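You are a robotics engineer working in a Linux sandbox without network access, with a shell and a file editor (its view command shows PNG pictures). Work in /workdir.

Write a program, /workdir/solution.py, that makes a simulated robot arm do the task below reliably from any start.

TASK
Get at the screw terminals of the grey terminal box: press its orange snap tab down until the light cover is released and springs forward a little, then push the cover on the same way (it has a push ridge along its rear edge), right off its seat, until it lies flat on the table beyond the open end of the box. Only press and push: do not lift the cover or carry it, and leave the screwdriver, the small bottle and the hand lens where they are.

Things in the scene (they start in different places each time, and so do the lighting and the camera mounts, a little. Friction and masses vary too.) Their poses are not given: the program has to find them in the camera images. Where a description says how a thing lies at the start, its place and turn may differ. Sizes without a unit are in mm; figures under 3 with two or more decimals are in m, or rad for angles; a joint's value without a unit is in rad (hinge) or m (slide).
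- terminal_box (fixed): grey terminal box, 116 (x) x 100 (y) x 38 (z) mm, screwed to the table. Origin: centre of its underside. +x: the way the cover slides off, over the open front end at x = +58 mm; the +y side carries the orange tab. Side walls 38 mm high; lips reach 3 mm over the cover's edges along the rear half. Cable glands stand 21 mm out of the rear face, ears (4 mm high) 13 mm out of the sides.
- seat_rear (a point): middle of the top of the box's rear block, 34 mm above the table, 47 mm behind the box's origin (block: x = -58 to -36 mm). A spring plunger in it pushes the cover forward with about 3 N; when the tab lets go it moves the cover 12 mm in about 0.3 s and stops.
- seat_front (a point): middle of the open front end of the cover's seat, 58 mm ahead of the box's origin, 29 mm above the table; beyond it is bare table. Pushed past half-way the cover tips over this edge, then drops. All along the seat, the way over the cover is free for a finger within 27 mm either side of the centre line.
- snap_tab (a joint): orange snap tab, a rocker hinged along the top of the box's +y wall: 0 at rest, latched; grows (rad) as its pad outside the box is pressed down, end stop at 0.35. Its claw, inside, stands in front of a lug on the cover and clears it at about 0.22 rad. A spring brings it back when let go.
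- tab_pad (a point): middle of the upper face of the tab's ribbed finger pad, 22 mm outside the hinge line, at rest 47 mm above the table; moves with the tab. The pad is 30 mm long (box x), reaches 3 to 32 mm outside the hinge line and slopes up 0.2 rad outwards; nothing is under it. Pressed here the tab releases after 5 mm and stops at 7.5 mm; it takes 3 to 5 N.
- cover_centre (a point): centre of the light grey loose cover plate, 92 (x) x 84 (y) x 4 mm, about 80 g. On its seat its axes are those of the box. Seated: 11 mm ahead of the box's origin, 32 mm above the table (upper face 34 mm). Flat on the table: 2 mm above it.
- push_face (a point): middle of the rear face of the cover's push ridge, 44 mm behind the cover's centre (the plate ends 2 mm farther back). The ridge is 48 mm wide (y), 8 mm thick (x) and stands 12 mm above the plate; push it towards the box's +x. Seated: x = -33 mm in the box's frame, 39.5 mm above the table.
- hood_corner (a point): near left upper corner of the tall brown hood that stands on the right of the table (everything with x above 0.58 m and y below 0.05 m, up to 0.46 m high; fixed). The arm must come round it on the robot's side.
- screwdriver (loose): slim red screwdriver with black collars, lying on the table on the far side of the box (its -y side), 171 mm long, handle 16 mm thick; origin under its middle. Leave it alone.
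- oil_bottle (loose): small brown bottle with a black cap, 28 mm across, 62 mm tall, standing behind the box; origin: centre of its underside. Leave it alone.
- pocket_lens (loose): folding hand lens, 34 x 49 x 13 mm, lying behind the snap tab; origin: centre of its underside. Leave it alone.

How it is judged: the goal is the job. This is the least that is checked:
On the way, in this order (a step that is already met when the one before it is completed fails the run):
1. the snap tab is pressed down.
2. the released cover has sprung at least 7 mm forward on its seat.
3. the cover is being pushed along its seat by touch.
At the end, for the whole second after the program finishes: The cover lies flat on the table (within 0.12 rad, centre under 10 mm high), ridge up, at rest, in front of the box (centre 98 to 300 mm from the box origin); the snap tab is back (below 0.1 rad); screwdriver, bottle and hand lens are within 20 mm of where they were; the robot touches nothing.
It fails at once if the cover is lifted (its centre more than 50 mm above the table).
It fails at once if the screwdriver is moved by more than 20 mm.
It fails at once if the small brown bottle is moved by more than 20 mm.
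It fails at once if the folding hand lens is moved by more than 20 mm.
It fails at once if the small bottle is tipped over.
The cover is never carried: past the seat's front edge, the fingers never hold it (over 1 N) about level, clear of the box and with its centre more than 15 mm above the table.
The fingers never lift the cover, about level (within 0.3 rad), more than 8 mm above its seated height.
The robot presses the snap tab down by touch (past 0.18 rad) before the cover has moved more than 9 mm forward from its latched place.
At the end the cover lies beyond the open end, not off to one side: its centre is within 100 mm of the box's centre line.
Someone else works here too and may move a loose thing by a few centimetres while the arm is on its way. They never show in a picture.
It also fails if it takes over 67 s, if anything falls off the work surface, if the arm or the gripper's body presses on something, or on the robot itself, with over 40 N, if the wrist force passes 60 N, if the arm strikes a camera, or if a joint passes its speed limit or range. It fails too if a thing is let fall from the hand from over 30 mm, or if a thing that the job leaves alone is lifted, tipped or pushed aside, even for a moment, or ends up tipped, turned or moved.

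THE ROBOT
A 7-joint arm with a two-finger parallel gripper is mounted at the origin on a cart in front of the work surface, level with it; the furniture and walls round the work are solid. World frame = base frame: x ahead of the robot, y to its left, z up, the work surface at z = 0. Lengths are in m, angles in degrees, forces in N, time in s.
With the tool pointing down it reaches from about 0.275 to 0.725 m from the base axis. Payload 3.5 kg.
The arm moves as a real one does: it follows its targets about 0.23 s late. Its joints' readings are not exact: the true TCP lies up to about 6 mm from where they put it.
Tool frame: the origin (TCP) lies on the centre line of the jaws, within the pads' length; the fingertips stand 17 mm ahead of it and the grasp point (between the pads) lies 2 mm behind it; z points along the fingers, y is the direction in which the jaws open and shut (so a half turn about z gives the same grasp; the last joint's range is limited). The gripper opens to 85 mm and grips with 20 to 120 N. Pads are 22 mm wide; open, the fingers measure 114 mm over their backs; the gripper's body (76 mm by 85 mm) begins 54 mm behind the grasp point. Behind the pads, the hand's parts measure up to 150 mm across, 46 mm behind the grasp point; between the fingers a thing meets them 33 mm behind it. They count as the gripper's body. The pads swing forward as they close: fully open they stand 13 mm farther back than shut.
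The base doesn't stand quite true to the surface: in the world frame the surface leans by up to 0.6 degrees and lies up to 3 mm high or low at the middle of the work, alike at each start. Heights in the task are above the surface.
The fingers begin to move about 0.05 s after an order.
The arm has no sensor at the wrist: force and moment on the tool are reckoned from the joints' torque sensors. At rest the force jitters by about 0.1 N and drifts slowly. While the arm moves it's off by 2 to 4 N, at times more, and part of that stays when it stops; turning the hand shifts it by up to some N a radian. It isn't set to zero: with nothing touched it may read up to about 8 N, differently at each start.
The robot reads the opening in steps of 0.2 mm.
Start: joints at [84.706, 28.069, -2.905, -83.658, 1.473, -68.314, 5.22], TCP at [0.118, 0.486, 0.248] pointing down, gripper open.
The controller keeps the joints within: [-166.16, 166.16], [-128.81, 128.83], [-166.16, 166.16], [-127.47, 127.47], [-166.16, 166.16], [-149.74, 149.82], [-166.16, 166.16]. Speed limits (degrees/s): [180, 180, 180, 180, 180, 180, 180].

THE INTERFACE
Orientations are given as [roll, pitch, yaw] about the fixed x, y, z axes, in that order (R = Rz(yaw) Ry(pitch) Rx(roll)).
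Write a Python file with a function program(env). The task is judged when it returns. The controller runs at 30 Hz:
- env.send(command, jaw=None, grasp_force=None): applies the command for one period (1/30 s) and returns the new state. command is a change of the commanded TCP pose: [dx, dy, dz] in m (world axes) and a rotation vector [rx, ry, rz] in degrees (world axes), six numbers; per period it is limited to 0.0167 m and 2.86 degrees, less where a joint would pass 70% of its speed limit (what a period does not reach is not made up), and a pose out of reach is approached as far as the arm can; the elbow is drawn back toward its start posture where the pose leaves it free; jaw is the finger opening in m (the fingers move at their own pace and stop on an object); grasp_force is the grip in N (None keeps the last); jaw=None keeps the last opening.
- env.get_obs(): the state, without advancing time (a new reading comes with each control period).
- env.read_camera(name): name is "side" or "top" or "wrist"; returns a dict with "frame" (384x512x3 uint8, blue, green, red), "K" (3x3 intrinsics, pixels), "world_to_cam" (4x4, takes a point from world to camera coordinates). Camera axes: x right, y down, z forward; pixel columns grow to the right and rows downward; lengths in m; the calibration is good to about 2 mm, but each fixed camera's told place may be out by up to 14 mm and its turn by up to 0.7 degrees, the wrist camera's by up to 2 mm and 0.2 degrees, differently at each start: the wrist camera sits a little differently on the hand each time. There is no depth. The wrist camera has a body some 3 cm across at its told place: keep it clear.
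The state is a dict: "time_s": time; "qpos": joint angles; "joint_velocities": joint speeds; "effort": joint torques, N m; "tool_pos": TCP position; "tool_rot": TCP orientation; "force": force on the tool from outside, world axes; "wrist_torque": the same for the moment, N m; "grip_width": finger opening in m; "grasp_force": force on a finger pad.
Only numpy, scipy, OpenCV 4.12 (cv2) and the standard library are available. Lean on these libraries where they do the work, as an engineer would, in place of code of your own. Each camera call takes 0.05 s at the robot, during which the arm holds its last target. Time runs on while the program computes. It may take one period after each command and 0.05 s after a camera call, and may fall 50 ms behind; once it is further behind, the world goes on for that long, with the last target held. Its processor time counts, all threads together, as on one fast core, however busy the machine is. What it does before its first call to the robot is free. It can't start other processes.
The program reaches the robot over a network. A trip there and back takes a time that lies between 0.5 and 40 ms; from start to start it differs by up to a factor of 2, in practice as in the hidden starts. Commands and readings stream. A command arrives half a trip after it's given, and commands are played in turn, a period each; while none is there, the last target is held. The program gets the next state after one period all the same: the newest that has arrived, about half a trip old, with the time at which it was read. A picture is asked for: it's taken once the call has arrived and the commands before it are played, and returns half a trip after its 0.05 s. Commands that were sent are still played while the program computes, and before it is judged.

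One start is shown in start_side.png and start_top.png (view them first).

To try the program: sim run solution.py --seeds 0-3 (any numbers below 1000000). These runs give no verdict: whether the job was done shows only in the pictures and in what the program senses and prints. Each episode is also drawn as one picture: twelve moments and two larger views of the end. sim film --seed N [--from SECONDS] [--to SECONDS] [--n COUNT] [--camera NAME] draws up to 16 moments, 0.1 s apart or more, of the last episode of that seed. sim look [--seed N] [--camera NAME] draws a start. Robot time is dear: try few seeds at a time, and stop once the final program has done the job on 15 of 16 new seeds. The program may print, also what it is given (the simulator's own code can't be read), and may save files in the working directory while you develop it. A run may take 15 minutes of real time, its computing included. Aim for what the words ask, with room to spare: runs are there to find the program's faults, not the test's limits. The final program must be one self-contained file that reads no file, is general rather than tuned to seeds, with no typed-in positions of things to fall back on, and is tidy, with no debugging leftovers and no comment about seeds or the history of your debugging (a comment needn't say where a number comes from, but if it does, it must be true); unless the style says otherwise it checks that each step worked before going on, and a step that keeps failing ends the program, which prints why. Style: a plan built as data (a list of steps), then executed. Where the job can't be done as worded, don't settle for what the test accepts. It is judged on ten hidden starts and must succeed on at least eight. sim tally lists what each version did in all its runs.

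View /workdir/start_side.png

View /workdir/start_top.png

```bash
cd /workdir; ls -la; sim --help; sim run --help; sim look --help; sim film --help; nproc; python3 -V
```

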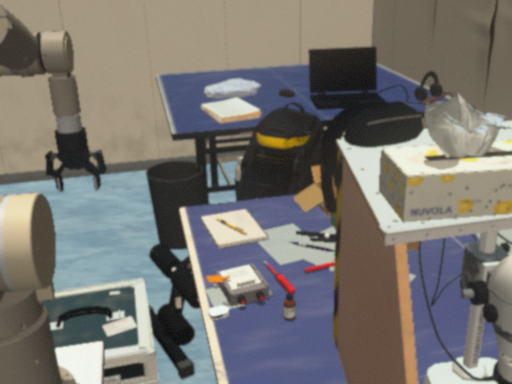

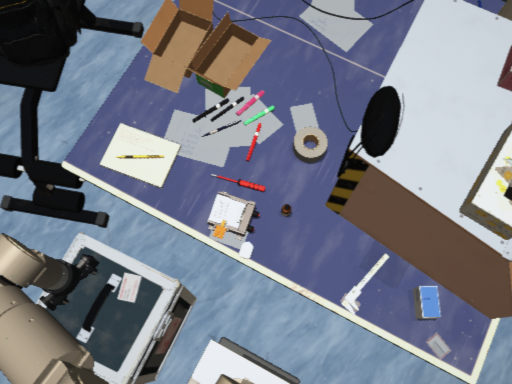

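```text
total 552
drwxr-xr-x  3 agent agent   4096 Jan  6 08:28 .
drwxr-xr-x 23 root  root    4096 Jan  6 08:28 ..
drwxr-xr-x  2 agent agent   4096 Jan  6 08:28 pics
-rw-r--r--  1 agent agent 292001 Jan  1  1970 start_side.png
-rw-r--r--  1 agent agent 255414 Jan  1  1970 start_top.png
usage: sim [-h] {run,look,film,tally} ...

positional arguments:
  {run,look,film,tally}

options:
  -h, --help            show this help message and exit
usage: sim run [-h] [--seeds SEEDS] [--film] program

positional arguments:
  program

options:
  -h, --help     show this help message and exit
  --seeds SEEDS
  --film
usage: sim look [-h] [--seed SEED] [--camera CAMERA]

options:
  -h, --help       show this help message and exit
  --seed SEED
  --camera CAMERA
usage: sim film [-h] [--seed SEED] [--from START] [--to STOP] [--n N]
                [--camera CAMERA]

options:
  -h, --help       show this help message and exit
  --seed SEED
  --from START
  --to STOP
  --n N
  --camera CAMERA
4
Python 3.13.15
```

```bash
cd /workdir; sim look --seed 0; sim look --seed 1 --camera top; sim look --seed 1 --camera wrist; ls -la pics; python3 -c "import matplotlib" ; pip list 2>/dev/null
```

```text
picture: /workdir/pics/look_1.png
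picture: /workdir/pics/look_2.png
picture: /workdir/pics/look_3.png
total 784
drwxr-xr-x 2 agent agent   4096 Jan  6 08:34 .
drwxr-xr-x 3 agent agent   4096 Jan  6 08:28 ..
-rw-r--r-- 1 agent agent 295916 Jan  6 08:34 look_1.png
-rw-r--r-- 1 agent agent 254165 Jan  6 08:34 look_2.png
-rw-r--r-- 1 agent agent 236472 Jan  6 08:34 look_3.png
Traceback (most recent call last):
  File "<string>", line 1, in <module>
    import matplotlib
ModuleNotFoundError: No module named 'matplotlib'
```

View /workdir/pics/look_1.png

View /workdir/pics/look_2.png

View /workdir/pics/look_3.png

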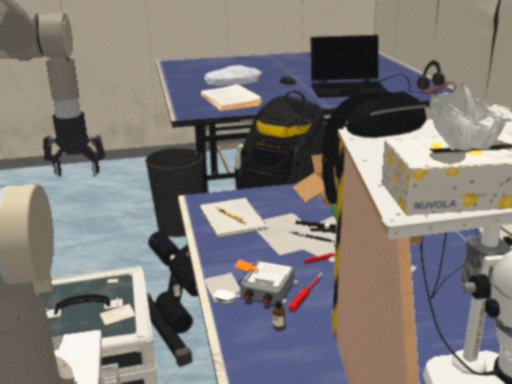

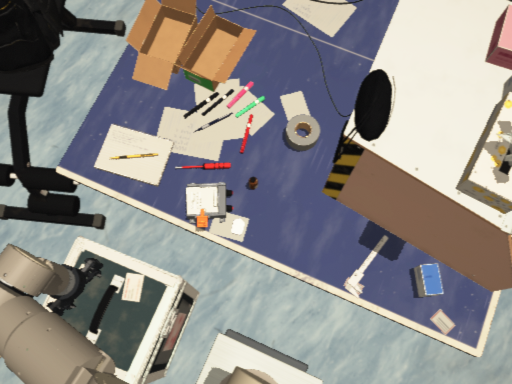

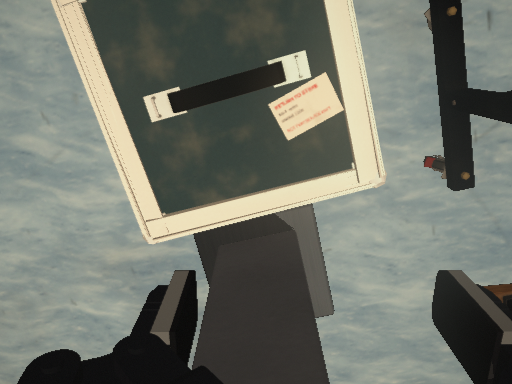

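```bash
cd /workdir; mkdir -p d; cat > probe0.py <<'E'
import numpy as np, cv2, pickle, time
def program(env):
    np.set_printoptions(precision=4,suppress=True)
    o=env.get_obs(); print(o)
    D={n:env.read_camera(n) for n in ('side','top','wrist')}
    for n in D:
        print(n,D[n]['K'],np.linalg.inv(D[n]['world_to_cam']))
    pickle.dump((o,D),open('/workdir/d/p0_%d.pkl'%int(time.time()*1000),'wb'))
E
sim run probe0.py --seeds 0-1; ls d pics
```

```text
seed 0: ran (1.5 s)
  peaks (forces smoothed over 0.04 s; joint_speed as a share of its limit): {'wrist_N': 0.06, 'joint_speed': 0.0}
  printed:
    {'time_s': 0.0, 'qpos': array([ 84.7067,  28.0719,  -2.8072, -83.6632,   1.5302, -68.3137,
             5.2198]), 'joint_velocities': array([-0.0454, -0.0799, -0.0592,  0.0276,  0.0964,  0.2615,  0.0438]), 'effort': array([  0.926 , -77.2473,  -6.9366,  27.266 ,  -1.3954,  -1.3216,
            -0.2047]), 'tool_pos': array([0.1166, 0.4863, 0.248 ]), 'tool_rot': array([-179.9006,    0.0233,   76.444 ]), 'force': array([ 2.7012,  3.5752, -5.8853]), 'wrist_torque': array([ 0.4769, -0.7134, -0.2166]), 'grasp_force': 0.0, 'grip_width': 0.085324}
    side [[586.3434   0.     259.3303]
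     [  0.     586.3434 192.2989]
     [  0.       0.       1.    ]] [[ 0.9774 -0.1094  0.1807  0.2869]
     [-0.2099 -0.406   0.8894 -0.9508]
     [-0.0239 -0.9073 -0.4198  0.8178]
     [ 0.      0.      0.      1.    ]]
    top [[513.6566   0.     252.8668]
     [  0.     513.6566 184.5015]
     [  0.       0.       1.    ]] [[ 0.4102 -0.8665  0.2844  0.1757]
     [-0.912  -0.3922  0.1206  0.0775]
     [ 0.007  -0.3088 -0.9511  1.5211]
     [ 0.      0.      0.      1.    ]]
    wrist [[407.7087   0.     257.3761]
     [  0.     407.7087 192.5551]
     [  0.       0.       1.    ]] [[ 0.9724 -0.2217 -0.0727  0.1142]
     [-0.2333 -0.9261 -0.2965  0.5674]
     [-0.0016  0.3053 -0.9523  0.3744]
     [ 0.      0.      0.      1.    ]]
seed 1: ran (1.5 s)
  peaks (forces smoothed over 0.04 s; joint_speed as a share of its limit): {'wrist_N': 0.06, 'joint_speed': 0.0}
  printed:
    {'time_s': 0.0, 'qpos': array([ 84.7068,  28.072 ,  -2.8074, -83.6633,   1.5302, -68.3134,
             5.2196]), 'joint_velocities': array([-0.0231, -0.0233,  0.2316,  0.1594,  0.1155,  0.1459,  0.0874]), 'effort': array([  0.5899, -75.3761,  -6.2416,  29.3676,  -2.1765,   1.0796,
            -0.1896]), 'tool_pos': array([0.1166, 0.4863, 0.248 ]), 'tool_rot': array([-179.9006,    0.0232,   76.4441]), 'force': array([ 0.0858, -4.5608, -1.5487]), 'wrist_torque': array([-0.2267,  0.0508, -0.1919]), 'grasp_force': 0.0, 'grip_width': 0.085324}
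    side [[586.3434   0.     259.3303]
     [  0.     586.3434 192.2989]
     [  0.       0.       1.    ]] [[ 0.9803 -0.0976  0.1717  0.3047]
     [-0.1973 -0.443   0.8746 -0.9465]
     [-0.0093 -0.8912 -0.4535  0.842 ]
     [ 0.      0.      0.      1.    ]]
    top [[513.6566   0.     252.8668]
     [  0.     513.6566 184.5015]
     [  0.       0.       1.    ]] [[ 0.4032 -0.8771  0.2609  0.1656]
     [-0.9151 -0.3841  0.1229  0.0697]
     [-0.0076 -0.2883 -0.9575  1.5103]
     [ 0.      0.      0.      1.    ]]
    wrist [[407.7087   0.     257.3761]
     [  0.     407.7087 192.5551]
     [  0.       0.       1.    ]] [[ 0.9724 -0.2217 -0.0727  0.1142]
     [-0.2333 -0.9261 -0.2965  0.5674]
     [-0.0016  0.3053 -0.9523  0.3744]
     [ 0.      0.      0.      1.    ]]
2 run
d:
p0_1799224471836.pkl
p0_1799224471843.pkl

pics:
look_1.png
look_2.png
look_3.png
```

```bash
cd /workdir; cat > a.py <<'E'
import pickle,glob,numpy as np,cv2
from scipy.spatial.transform import Rotation as R
np.set_printoptions(precision=4,suppress=True)
def bp(c,u,v,z):
    T=np.linalg.inv(c['world_to_cam']); d=T[:3,:3]@np.linalg.solve(c['K'],[u,v,1]); return T[:3,3]+d*(z-T[2,3])/d[2]
fs=sorted(glob.glob('d/p0*'))
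ims=[]
for f in fs:
    o,D=pickle.load(open(f,'rb'))
    Rt=R.from_euler('xyz',o['tool_rot'],degrees=True).as_matrix()
    T=np.linalg.inv(D['wrist']['world_to_cam'])
    print(Rt.T@T[:3,:3],Rt.T@(T[:3,3]-o['tool_pos']))
    ims.append(cv2.resize(D['top']['frame'][130:290,140:320],None,fx=4,fy=4,interpolation=cv2.INTER_CUBIC))
c=D['top']
for n,p in dict(box=(205,200,.034),tab=(202,222,.047),bottle=(252,183,.03),note=(135,155,0),corner=(57,168,0),edge2=(480,352,0),hood=(352,150,.46),hood0=(325,195,0),card=(170,85,.1)).items(): print(n,bp(c,*p))
cv2.imwrite('v.png',np.hstack(ims))
E
python3 a.py
```

View /workdir/v.png

```text
[[ 0.0011 -0.9524 -0.3049]
 [ 1.      0.001   0.0005]
 [-0.0001 -0.3049  0.9524]] [ 0.0783 -0.0217 -0.1264]
[[ 0.0011 -0.9524 -0.3049]
 [ 1.      0.001   0.0005]
 [-0.0001 -0.3049  0.9524]] [ 0.0783 -0.0217 -0.1264]
box [0.5162 0.3773 0.034 ]
tab [0.4489 0.3532 0.047 ]
bottle [0.6249 0.2709 0.03  ]
note [0.5663 0.6508 0.    ]
corner [0.4269 0.8526 0.    ]
edge2 [ 0.4415 -0.518   0.    ]
hood [0.6575 0.0443 0.46  ]
hood0 [0.6915 0.0528 0.    ]
card [0.7906 0.6248 0.1   ]
```

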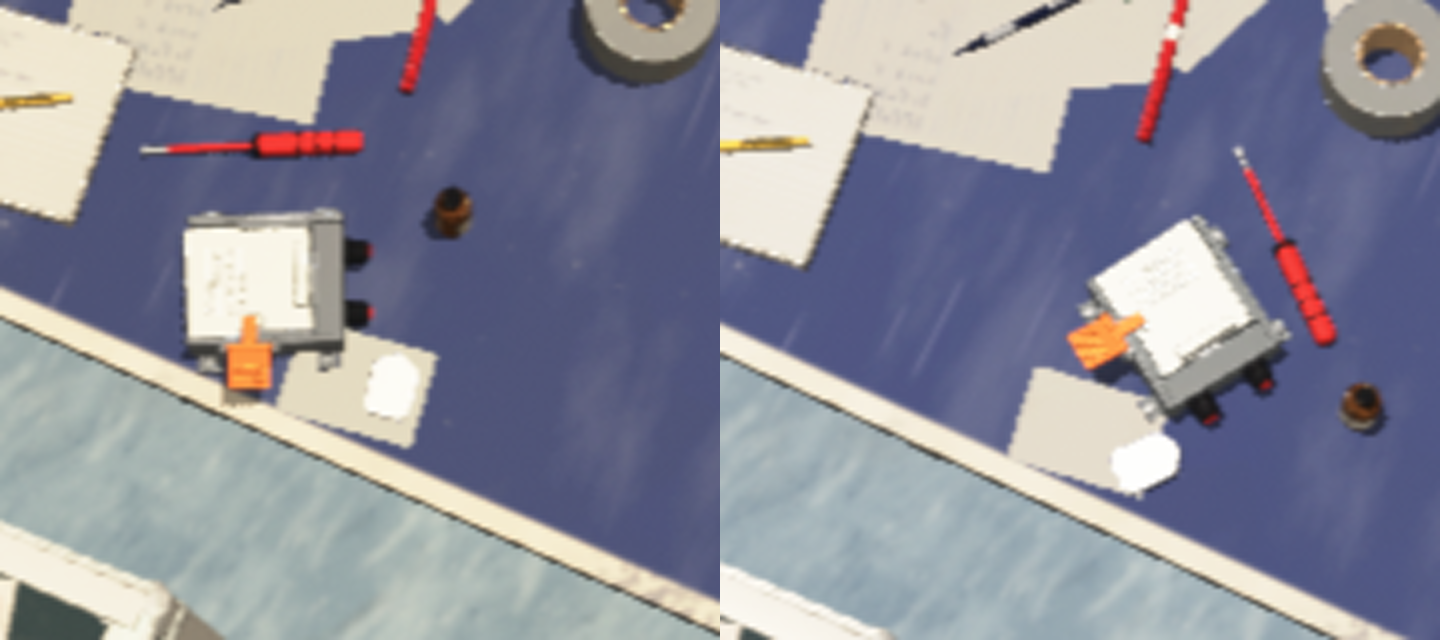

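```bash
cd /workdir; for s in $(seq 2 21); do p=$(sim look --seed $s --camera top | awk '{print $2}'); mv $p d/top_$s.png; done; python3 - <<'E'
import cv2,numpy as np
ims=[cv2.resize(cv2.imread(f'd/top_{s}.png')[130:290,140:320],None,fx=1.7,fy=1.7,interpolation=cv2.INTER_CUBIC) for s in range(2,22)]
cv2.imwrite('v.png',np.vstack([np.hstack(ims[i:i+5]) for i in range(0,20,5)]))
E
```

View /workdir/v.png

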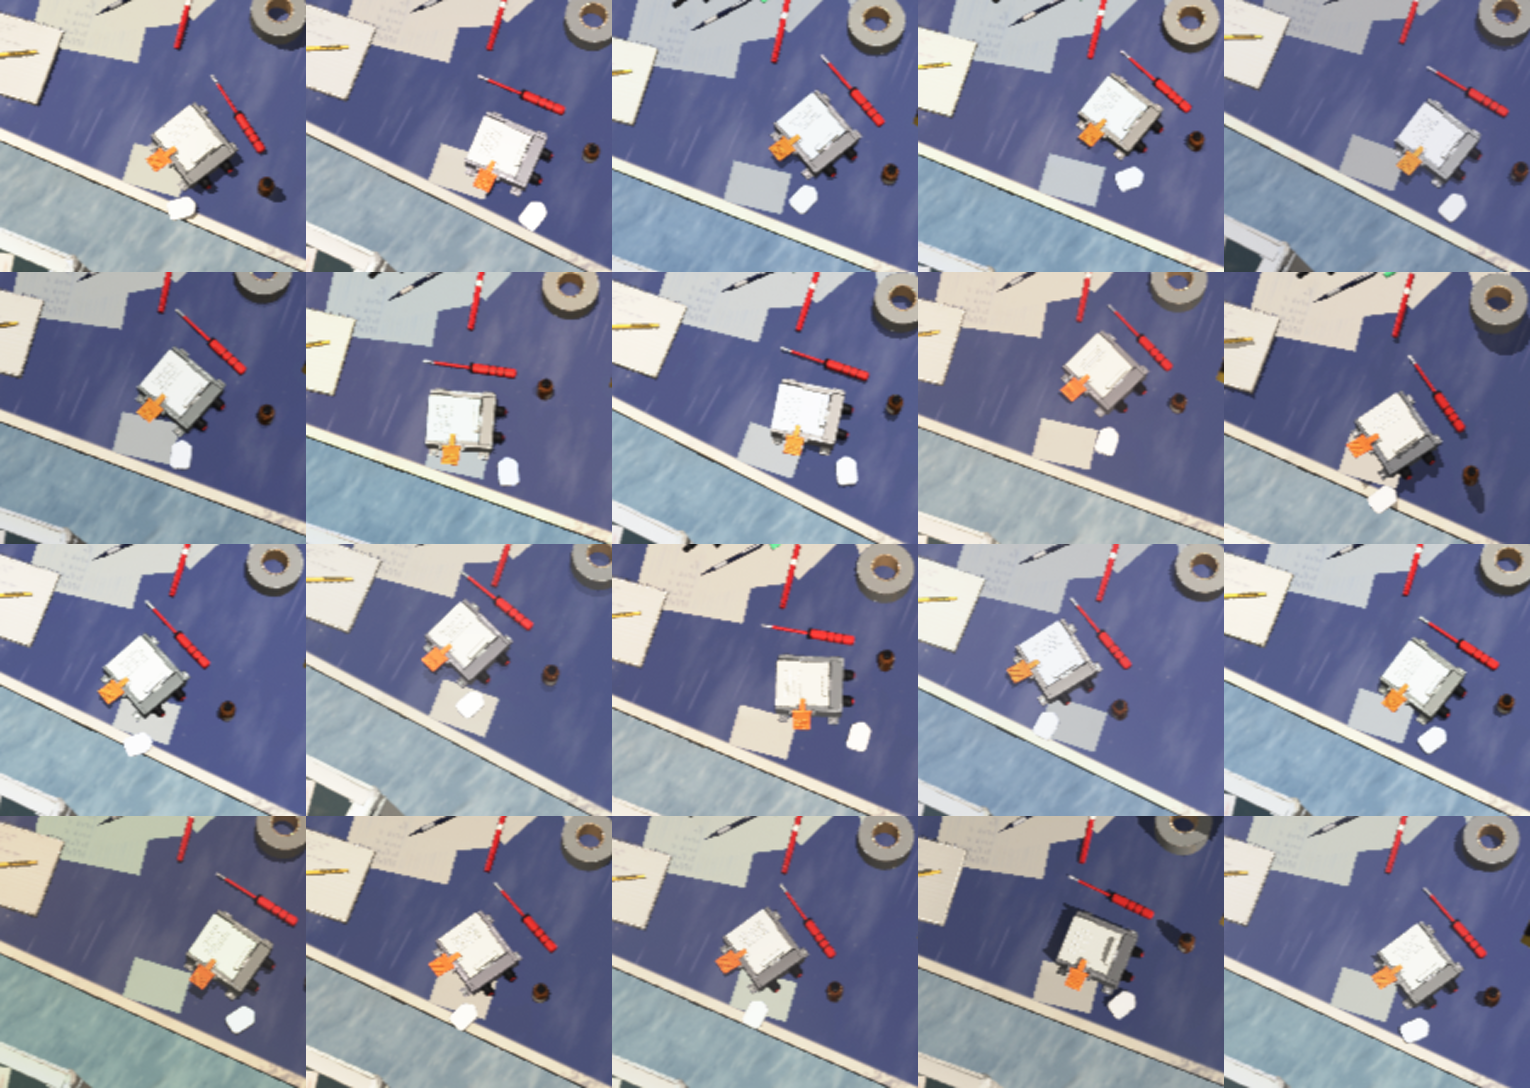

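```bash
cd /workdir; cat > coarse.py <<'E'
import numpy as np, cv2
from scipy.spatial.transform import Rotation
def project(cam, pts):
    T = cam["world_to_cam"]
    p = (np.asarray(pts) @ T[:3, :3].T + T[:3, 3]) @ cam["K"].T
    return p[..., :2] / p[..., 2:]
def on_plane(cam, pixel, z):
    T = np.linalg.inv(cam["world_to_cam"])
    ray = T[:3, :3] @ np.linalg.solve(cam["K"], [pixel[0], pixel[1], 1.0])
    return T[:3, 3] + ray * (z - T[2, 3]) / ray[2]
def rz(a): return Rotation.from_euler('z',a).as_matrix()
def orange(frame):
    return cv2.inRange(cv2.cvtColor(frame, cv2.COLOR_BGR2HSV), (6, 125, 140), (21, 255, 255))
def patch(x0,x1,y0,y1,z,n=7):
    x,y=np.meshgrid(np.linspace(x0,x1,n),np.linspace(y0,y1,n)); return np.c_[x.ravel(),y.ravel(),np.full(n*n,z)]/1000
def sample(img,uv):
    uv=uv.astype(np.float32)
    return cv2.remap(img,uv[...,0],uv[...,1],cv2.INTER_LINEAR,borderMode=cv2.BORDER_REPLICATE)
def coarse(cam):
    f=cam['frame']; n,lab,st,cen=cv2.connectedComponentsWithStats(orange(f))
    white=f.min(2).astype(np.float32)/255
    yaws=np.radians(np.arange(0,360,3.)); Rs=Rotation.from_euler('z',yaws[:,None]).as_matrix()
    tab=np.array([.012,.062,.046])
    out=[]
    for i in range(1,n):
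        if not 40<st[i,4]<400: continue
        p=on_plane(cam,cen[i],tab[2])
        def m(pts): return sample(white,project(cam,p+np.einsum('aij,nj->ani',Rs,pts-tab))).mean(1)
        s=m(patch(-30,53,-38,25,34))-.5*m(patch(66,80,-45,45,20))-.5*m(patch(-50,50,-80,-66,20))
        k=s.argmax(); out.append((s[k],p-Rs[k]@tab,yaws[k],st[i,4]))
    return sorted(out,key=lambda r:-r[0])
E
cat > probe1.py <<E
$(cat coarse.py)
import pickle,time
def program(env):
    np.set_printoptions(precision=4,suppress=True)
    o=env.get_obs(); top=env.read_camera('top')
    c=coarse(top); print(c); _,B,yaw,_=c[0]
    P=o['tool_pos'].copy(); Q=Rotation.from_euler('xyz',o['tool_rot'],degrees=True)
    def go(p,y,T):
        nonlocal P,Q
        q=Rotation.from_euler('xyz',[np.pi,0,y]); n=int(T*30); s=np.linspace(0,1,n+1); s=np.diff(s*s*(3-2*s))
        d=np.r_[p-P,(q*Q.inv()).as_rotvec(degrees=True)]
        for k in s: o=env.send(d*k,jaw=0.0)
        P=p;Q=q
        for i in range(24):
            o=env.send(np.zeros(6))
            if i%8==7: print(i,(o['tool_pos']-P)*1000,o['tool_rot'],o['force'])
        print(o['qpos'],o['grip_width'])
        return o
    V=[]
    for loc,T in (([-.03,0,.19],3),([-.03,0.02,.12],1),([-.045,0.0,.08],1),([.012,0.07,.08],1)):
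        o=go(B+rz(yaw)@loc,yaw,T); V.append((o,env.read_camera('wrist')))
    pickle.dump((top,B,yaw,V),open('/workdir/d/p1_%d.pkl'%int(yaw*1000),'wb'))
E
python3 - <<'E'
import pickle,glob,cv2
from coarse import *
o,D=pickle.load(open(sorted(glob.glob('d/p0*'))[0],'rb'))
for s in range(2,22):
    c=dict(D['top'],frame=cv2.imread(f'd/top_{s}.png'))
    print(s,[(round(float(a),2),b.round(3)[:2],round(np.degrees(y)),int(n)) for a,b,y,n in coarse(c)[:3]])
E
sim run probe1.py --seeds 0-1; ls d/p1*
```

```text
2 [(0.53, array([0.488, 0.224]), 66, 132)]
3 [(0.54, array([0.48 , 0.208]), 93, 133), (0.13, array([0.933, 0.642]), 27, 67), (0.13, array([0.939, 0.66 ]), 147, 106)]
4 [(0.56, array([0.513, 0.215]), 66, 138)]
5 [(0.56, array([0.544, 0.233]), 78, 129), (0.08, array([1.05, 0.7 ]), 105, 44), (0.05, array([1.   , 0.665]), 348, 109)]
6 [(0.54, array([0.506, 0.194]), 78, 126)]
7 [(0.61, array([0.521, 0.263]), 75, 139), (0.07, array([0.78 , 0.775]), 138, 315)]
8 [(0.52, array([0.452, 0.28 ]), 111, 125), (0.32, array([ 0.772, -0.465]), 114, 62), (0.28, array([ 0.921, -0.341]), 270, 42)]
9 [(0.55, array([0.491, 0.222]), 105, 115)]
10 [(0.52, array([0.557, 0.267]), 72, 137), (0.16, array([0.803, 0.036]), 90, 157), (0.14, array([ 0.913, -0.322]), 267, 42)]
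11 [(0.56, array([0.445, 0.244]), 60, 138)]
12 [(0.6, array([0.473, 0.309]), 66, 136)]
13 [(0.55, array([0.54 , 0.309]), 69, 136), (0.1, array([0.94 , 0.661]), 162, 64), (0.06, array([1.015, 0.63 ]), 315, 306)]
14 [(0.54, array([0.494, 0.219]), 114, 131), (0.18, array([0.779, 0.002]), 87, 161), (0.08, array([ 0.632, -0.029]), 45, 90)]
15 [(0.51, array([0.493, 0.331]), 57, 128)]
16 [(0.58, array([0.507, 0.222]), 78, 122)]
17 [(0.54, array([0.523, 0.172]), 81, 142), (0.31, array([ 0.897, -0.393]), 264, 45), (0.1, array([0.971, 0.51 ]), 60, 185)]
18 [(0.55, array([0.485, 0.264]), 60, 133), (0.04, array([0.829, 1.335]), 177, 71)]
19 [(0.53, array([0.478, 0.299]), 63, 134), (0.22, array([ 0.871, -0.351]), 264, 42)]
20 [(0.57, array([0.495, 0.254]), 93, 138), (0.15, array([0.804, 0.023]), 90, 98)]
21 [(0.55, array([0.483, 0.219]), 63, 125), (0.16, array([0.882, 0.717]), 12, 181), (0.16, array([ 0.806, -0.395]), 315, 43)]
seed 0: ran (10.84 s)
  peaks (forces smoothed over 0.04 s; joint_speed as a share of its limit): {'wrist_N': 0.68, 'joint_speed': 0.17}
  printed:
    [(np.float32(0.59953004), array([0.558 , 0.2322, 0.    ]), np.float64(1.0471975511965976), np.int32(140))]
    7 [-0.2121  0.5527  0.3729] [179.9145  -0.0205  60.0069] [ 4.1257  3.2534 -6.3676]
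    15 [ 1.0914  0.1563 -0.1669] [179.9168  -0.0012  59.996 ] [ 3.1732  3.8168 -6.1629]
    23 [ 1.1885 -0.2102  0.1196] [179.9184   0.0067  59.9507] [ 3.3262  3.0696 -6.5422]
    [ 26.8293  41.1963  -0.9821 -71.0362   0.6217 -67.7329 -34.0951] 0.0
    7 [ 1.574  -0.7978  1.7348] [179.8936  -0.0169  59.8898] [ 3.5425  2.2901 -5.2605]
    15 [0.9369 0.0752 0.5289] [179.9113  -0.0402  59.9241] [ 3.8847  2.1625 -5.4378]
    23 [ 0.8276 -0.1636 -0.1861] [179.9304   0.0195  59.9481] [ 4.3384  2.0751 -5.6896]
    [ 28.3347  44.1089  -0.5836 -78.9858   0.4021 -56.8871 -32.2516] 0.0
    7 [0.9625 0.1366 1.0544] [179.9028  -0.0197  59.9327] [ 3.0014  4.4033 -6.0734]
    15 [ 1.1622 -0.1311  0.5148] [179.8923  -0.0348  59.9601] [ 3.3346  4.5009 -6.0389]
    23 [ 1.111  -0.2984  0.2617] [179.9032  -0.0182  59.9727] [ 3.7725  4.5726 -6.1343]
    [ 25.3754  47.1564   0.1354 -80.7919  -0.2142 -51.9821 -34.3731] 0.0
    7 [ 1.7712 -2.0647  0.2245] [179.899   -0.0134  59.9384] [ 4.7787  2.8269 -6.331 ]
    15 [ 1.3602 -0.9131  0.1972] [179.9003  -0.0091  59.8915] [ 4.1111  1.883  -6.18  ]
    23 [ 1.2526 -0.4203  0.1048] [179.9037  -0.0107  59.9222] [ 4.1502  2.0485 -6.0961]
    [ 34.0733  47.6316   0.5892 -79.6745  -0.6512 -52.6462 -25.0568] 0.0
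seed 1: ran (10.82 s)
  peaks (forces smoothed over 0.04 s; joint_speed as a share of its limit): {'wrist_N': 0.77, 'joint_speed': 0.22}
  printed:
    [(np.float32(0.559314), array([0.4678, 0.3682, 0.    ]), np.float64(2.0420352248333655), np.int32(145)), (np.float32(0.15572108), array([ 0.8728, -0.4165,  0.    ]), np.float64(5.445427266222308), np.int32(48)), (np.float32(0.13262223), array([ 0.9083, -0.3662,  0.    ]), np.float64(4.5553093477052), np.int32(48))]
    7 [0.0394 0.0216 0.4069] [179.9035  -0.0172 116.8239] [ 1.6538  0.0141 -1.2448]
    15 [0.7771 0.4138 0.2867] [179.8911  -0.028  117.0389] [ 2.0014  0.5323 -1.5217]
    23 [ 1.5548 -0.7841  0.3163] [179.8912   0.0047 116.9139] [ 1.772   1.4282 -2.6298]
    [ 37.6525  40.2022   5.4807 -71.6797  -3.8426 -68.1879 -73.6466] 0.0
    7 [ 1.5382 -0.0617  1.6665] [179.9002  -0.0208 116.9395] [ 3.0314 -0.1215  0.5471]
    15 [ 1.3256 -0.2051  0.6344] [179.8744  -0.0266 116.9329] [2.9765 0.0228 0.8041]
    23 [ 0.967  -0.4775  0.2031] [179.923   -0.0143 116.9355] [2.647  0.0608 0.8118]
    [ 39.8356  43.2468   2.3073 -79.9685  -1.8969 -56.7441 -74.3801] 0.0
    7 [ 0.6206 -0.2794  1.0014] [179.9106  -0.0203 116.9279] [ 3.8299 -0.24   -0.7332]
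    15 [1.0321 0.0009 0.4979] [179.8858  -0.0292 116.9761] [ 2.9747 -0.5688 -0.5401]
    23 [1.1013 0.0764 0.2393] [179.8944  -0.0289 117.0091] [ 2.69   -0.6155 -0.464 ]
    [ 37.7293  48.3462   2.8044 -77.5142  -2.5804 -54.0919 -75.9046] 0.0
    7 [ 2.9529 -0.5326  0.4112] [179.8845  -0.0212 116.9491] [ 2.4666 -0.345  -0.785 ]
    15 [ 1.6014 -0.5618  0.2128] [179.8996  -0.0179 116.8866] [ 3.2378 -0.7927 -1.0664]
    23 [ 1.2002 -0.4393  0.3337] [179.8971  -0.0213 116.8879] [ 3.0606 -0.643  -1.0909]
    [ 47.7636  43.4504  -1.3777 -89.2398   1.2704 -47.2211 -70.9854] 0.0
seed 0 drawn, picture: /workdir/pics/film_4_0.png
seed 1 drawn, picture: /workdir/pics/film_4_1.png
2 run
d/p1_1047.pkl
d/p1_2042.pkl
```

```bash
cd /workdir; python3 - <<'E'
import pickle,glob,cv2,numpy as np
rows=[]
for f in sorted(glob.glob('d/p1*')):
    top,B,yaw,V=pickle.load(open(f,'rb'))
    rows.append(np.hstack([c['frame'] for o,c in V]))
    cv2.imwrite('v2.png',cv2.resize(V[1][1]['frame'],None,fx=3,fy=3,interpolation=cv2.INTER_CUBIC))
cv2.imwrite('v.png',np.vstack(rows))
E
```

View /workdir/v.png

View /workdir/v2.png

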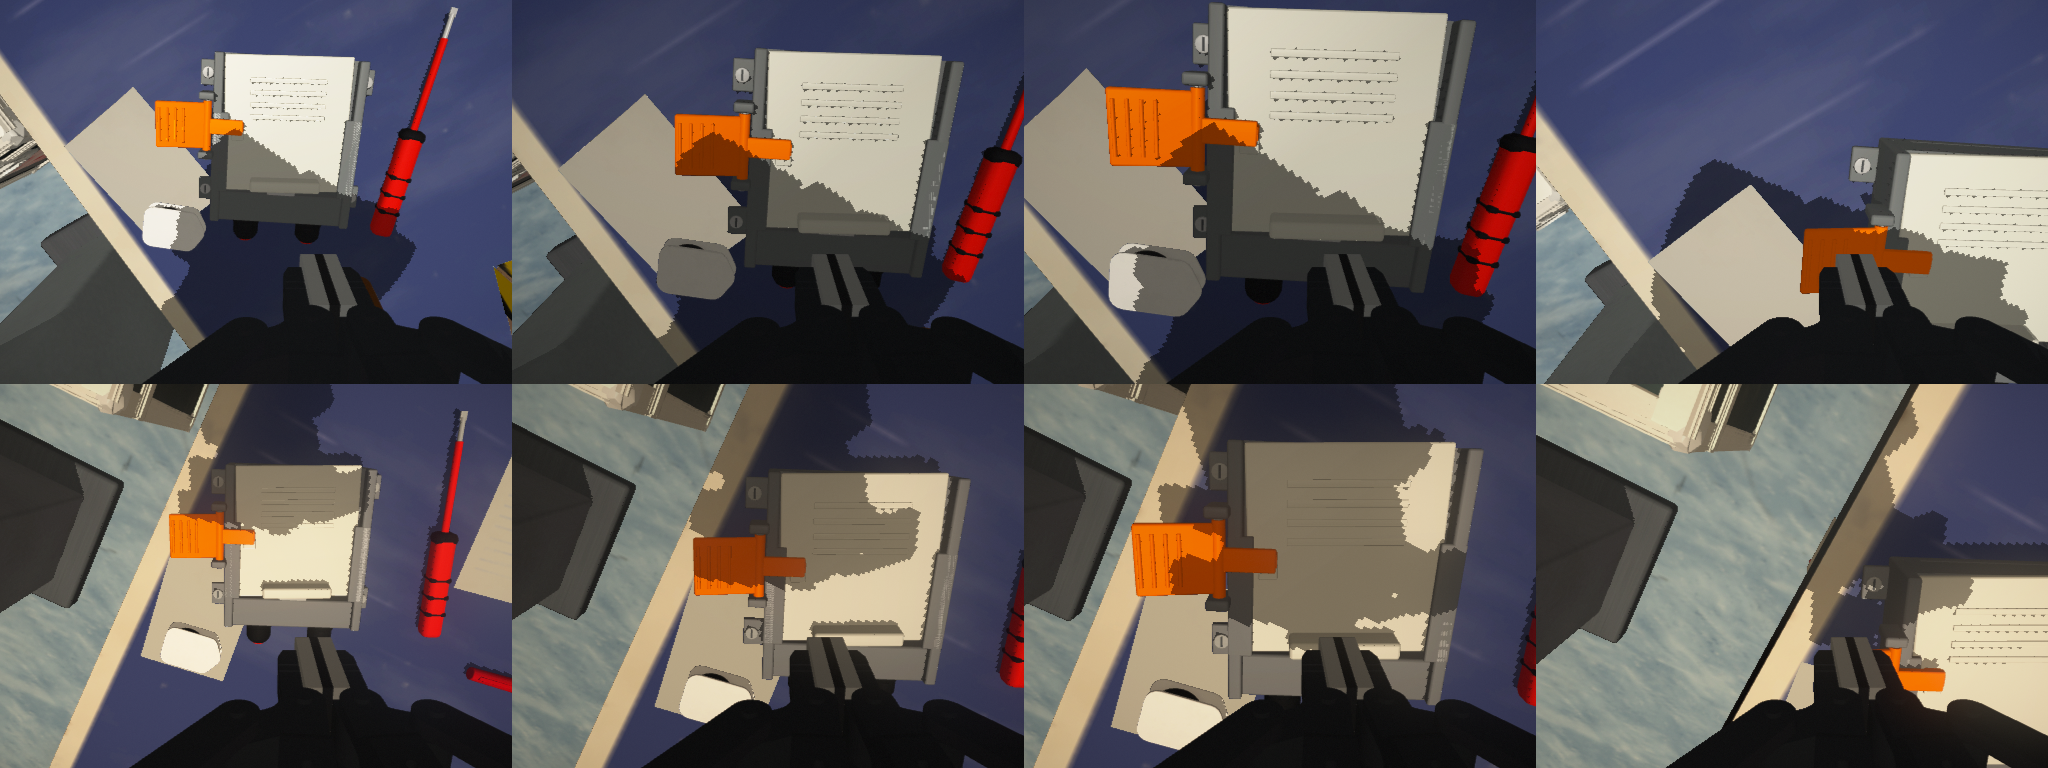

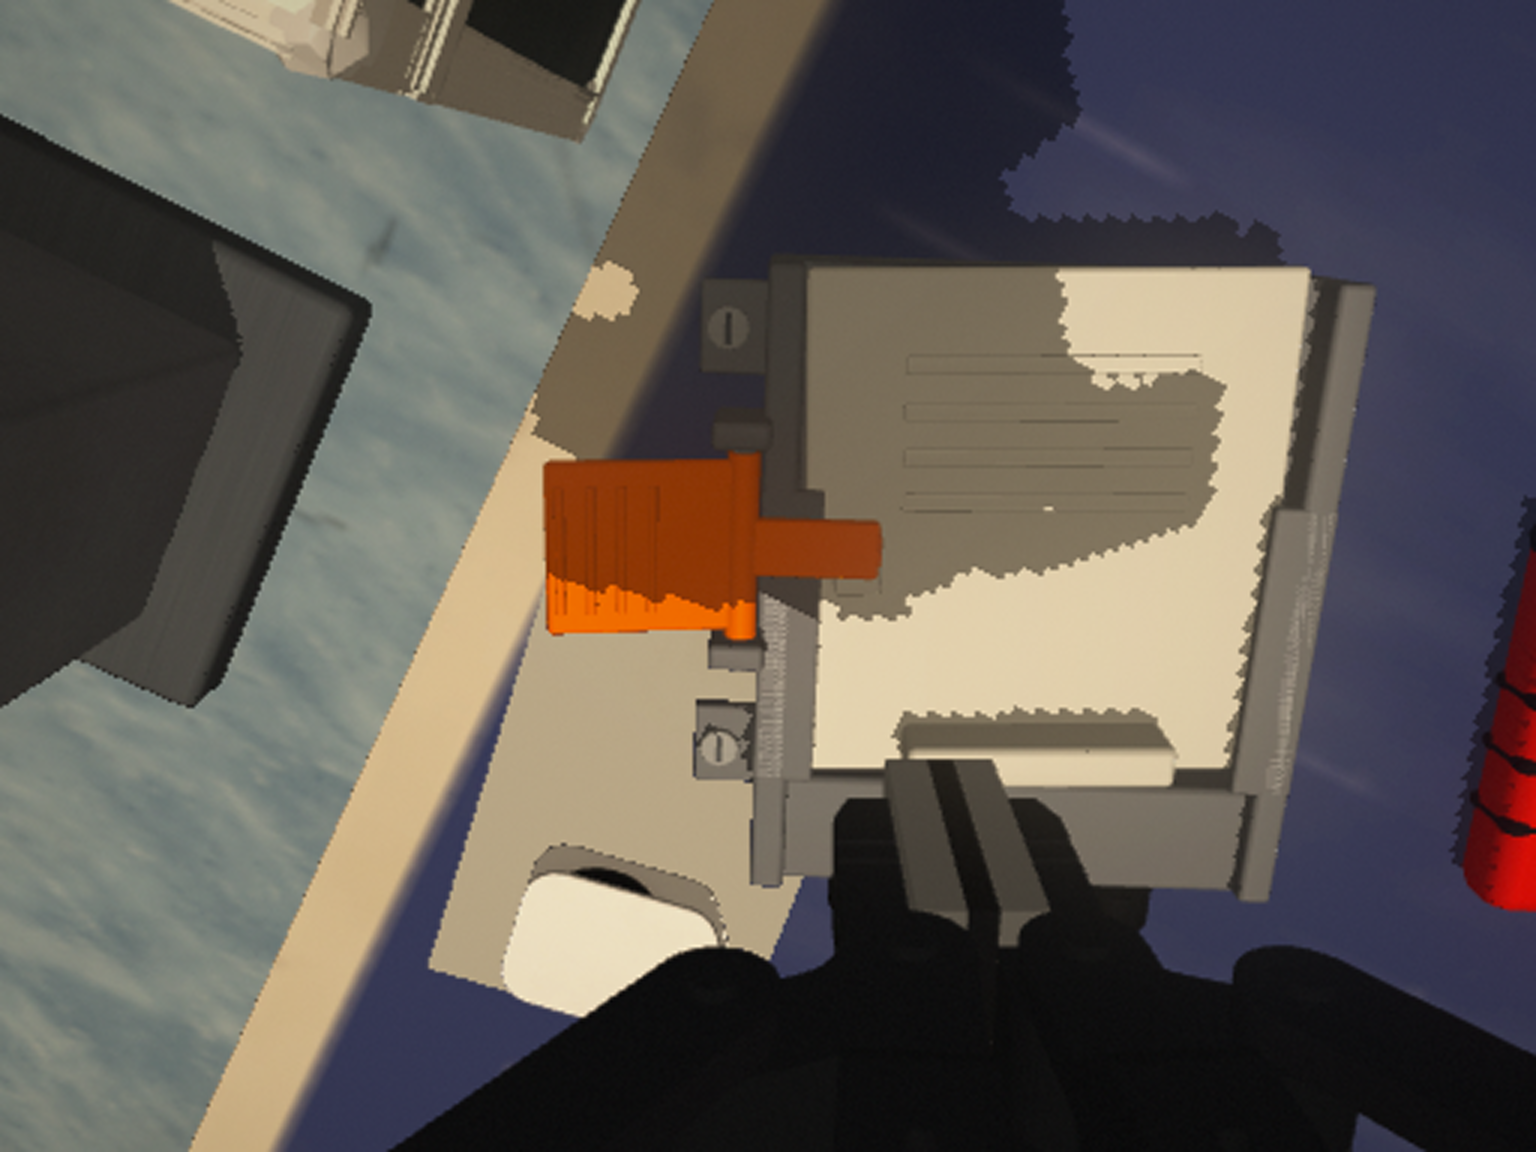

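```bash
cd /workdir; cat > fit.py <<'E'
from coarse import *
from scipy.optimize import least_squares, minimize
import pickle,glob
np.set_printoptions(precision=4,suppress=True)
# segments with the brighter side on the left seen from above
SEG=[((57,-40,34),(57,40,34)),((54,42,34),(26,42,34)),((20,-42,34),(54,-42,34)),
((-35,38,34),(-35,28,34)),((-35,-30,34),(-35,-37,34)),((-55,-50,38),(55,-50,38)),((-58,40,34),(-58,-40,34))]
def W(pose,p): return np.asarray(p)@rz(pose[3]).T+pose[:3]
def pts(SEG):
    P=[];N=[]
    for a,b in SEG:
        a=np.array(a)/1e3;b=np.array(b)/1e3;n=max(3,int(np.linalg.norm(b-a)/.003))
        P.append(np.linspace(a,b,n)); d=(b-a)/np.linalg.norm(b-a); N.append(np.tile([-d[1],d[0],0],(n,1)))
    return np.vstack(P),np.vstack(N)
P,N=pts(SEG)
def score(pose,cams,imgs,w=.001):
    s=0
    for c,im in zip(cams,imgs):
        d=sample(im,project(c,W(pose,P+N*w))[None])-sample(im,project(c,W(pose,P-N*w))[None])
        s+=np.clip(d,-.3,.5).mean()
    return s/len(cams)
def rect(c,pose,z,S=6):
    x,y=np.meshgrid(np.arange(80*S,-80*S,-1)/S,np.arange(100*S,-70*S,-1)/S,indexing='ij')
    im=sample(c['frame'],project(c,W(pose,np.dstack([x,y,np.full_like(x,z)])/1e3)))
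    im=(255*(im/255.)**.6).astype(np.uint8)
    for k in range(-80,101,10):
        cv2.putText(im,str(k),(0,(80-k)*S),0,.4,(0,255,0)); cv2.putText(im,str(k),((100-k)*S,12),0,.4,(0,255,0))
        for j in range(-80,101,10): cv2.circle(im,((100-k)*S,(80-j)*S),1,(0,255,0),-1)
    return im
if __name__=='__main__':
  out=[]
  for f in sorted(glob.glob('d/p1*')):
    top,B,yaw,V=pickle.load(open(f,'rb'))
    cams=[c for o,c in V[:3]]
    L=[np.log(c['frame'][...,1:].mean(2).astype(np.float32)+10) for c in cams]
    best=max(((score(p,cams[:1],L[:1],.002),tuple(p)) for dx in np.arange(-.03,.03,.002) for dy in np.arange(-.03,.03,.002) for da in np.radians(np.arange(-8,9,2)) for p in [np.r_[B+[dx,dy,0],yaw+da]]))
    p=np.array(best[1]);print(best[0],p,B,yaw)
    for sg,w in((2,.002),(1,.001),(.7,.0005)):
        Lb=[cv2.GaussianBlur(l,(0,0),sg) for l in L]
        p=minimize(lambda q:-score(q,cams,Lb,w),p,method='Nelder-Mead',options=dict(initial_simplex=p+np.vstack([np.zeros(4),np.diag([.002,.002,.003,.02])]),xatol=1e-5)).x
        print(p,score(p,cams,L))
    pickle.dump(p,open(f.replace('p1_','pose_'),'wb'))
    out.append(rect(cams[1],p,34))
    for c in [c for o,c in V[:3]]:
        m=cv2.inRange(cv2.cvtColor(c['frame'],cv2.COLOR_BGR2HSV),(5,170,70),(21,255,255))
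        cn=max(cv2.findContours(m,cv2.RETR_EXTERNAL,cv2.CHAIN_APPROX_NONE)[0],key=len)
        ap=cv2.approxPolyDP(cn,2,True)[:,0]
        print([tuple(((on_plane(c,u,p[2]+.047)-p[:3])@rz(p[3])*1e3)[:2].round(1).tolist()) for u in ap])
  cv2.imwrite('v.png',np.hstack(out))
E
python3 fit.py
```

View /workdir/v.png

```text
0.41776487 [0.554  0.2282 0.     1.0123] [0.558  0.2322 0.    ] 1.0471975511965976
[0.5542 0.2288 0.0043 0.9915] 0.39141238
[0.554  0.2296 0.0061 0.9932] 0.42524055
[0.5539 0.2295 0.0064 0.9887] 0.41994238
[(24.6, 84.4), (-4.2, 83.6), (-3.2, 54.9), (-5.1, 53.5), (-4.9, 49.6), (6.4, 48.5), (6.2, 29.8), (8.2, 28.6), (15.3, 28.9), (15.5, 47.5), (26.7, 49.0)]
[(15.8, 29.6), (16.1, 48.7), (26.9, 49.2), (24.9, 83.7), (-3.2, 84.5), (-3.0, 54.7), (-4.5, 54.2), (-4.8, 49.8), (6.3, 48.8), (6.5, 29.9)]
[(23.7, 84.1), (-4.8, 83.5), (-3.5, 53.4), (-5.0, 53.1), (-5.2, 49.2), (-4.3, 48.0), (5.9, 47.7), (5.7, 31.3), (6.6, 28.3), (13.5, 27.5), (15.3, 29.1), (16.0, 48.1), (26.1, 48.1), (24.7, 60.1), (24.8, 82.6)]
0.40237895 [0.4838 0.3502 0.     2.0071] [0.4678 0.3682 0.    ] 2.0420352248333655
[0.4838 0.3507 0.0033 2.0169] 0.35813215
[0.4831 0.351  0.0042 2.017 ] 0.38175717
[0.4834 0.3511 0.0039 2.0287] 0.36816323
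[(14.6, 28.8), (16.4, 48.6), (27.6, 49.1), (25.9, 83.7), (-2.4, 85.2), (-2.8, 55.6), (-4.8, 50.9), (7.0, 48.7), (6.5, 30.1)]
[(16.4, 30.0), (17.2, 49.4), (27.8, 49.5), (25.8, 84.2), (-2.8, 85.4), (-2.4, 55.8), (-4.6, 51.7), (-4.0, 50.2), (7.3, 49.8), (7.0, 30.1)]
[(15.1, 29.0), (16.3, 29.8), (16.8, 48.6), (27.8, 49.1), (27.8, 53.7), (26.2, 54.5), (25.8, 84.1), (24.6, 85.0), (-3.3, 85.7), (-4.1, 84.1), (-2.4, 54.8), (-4.2, 54.5), (-4.5, 50.8), (-3.7, 49.6), (7.0, 48.9), (6.8, 29.7)]
```

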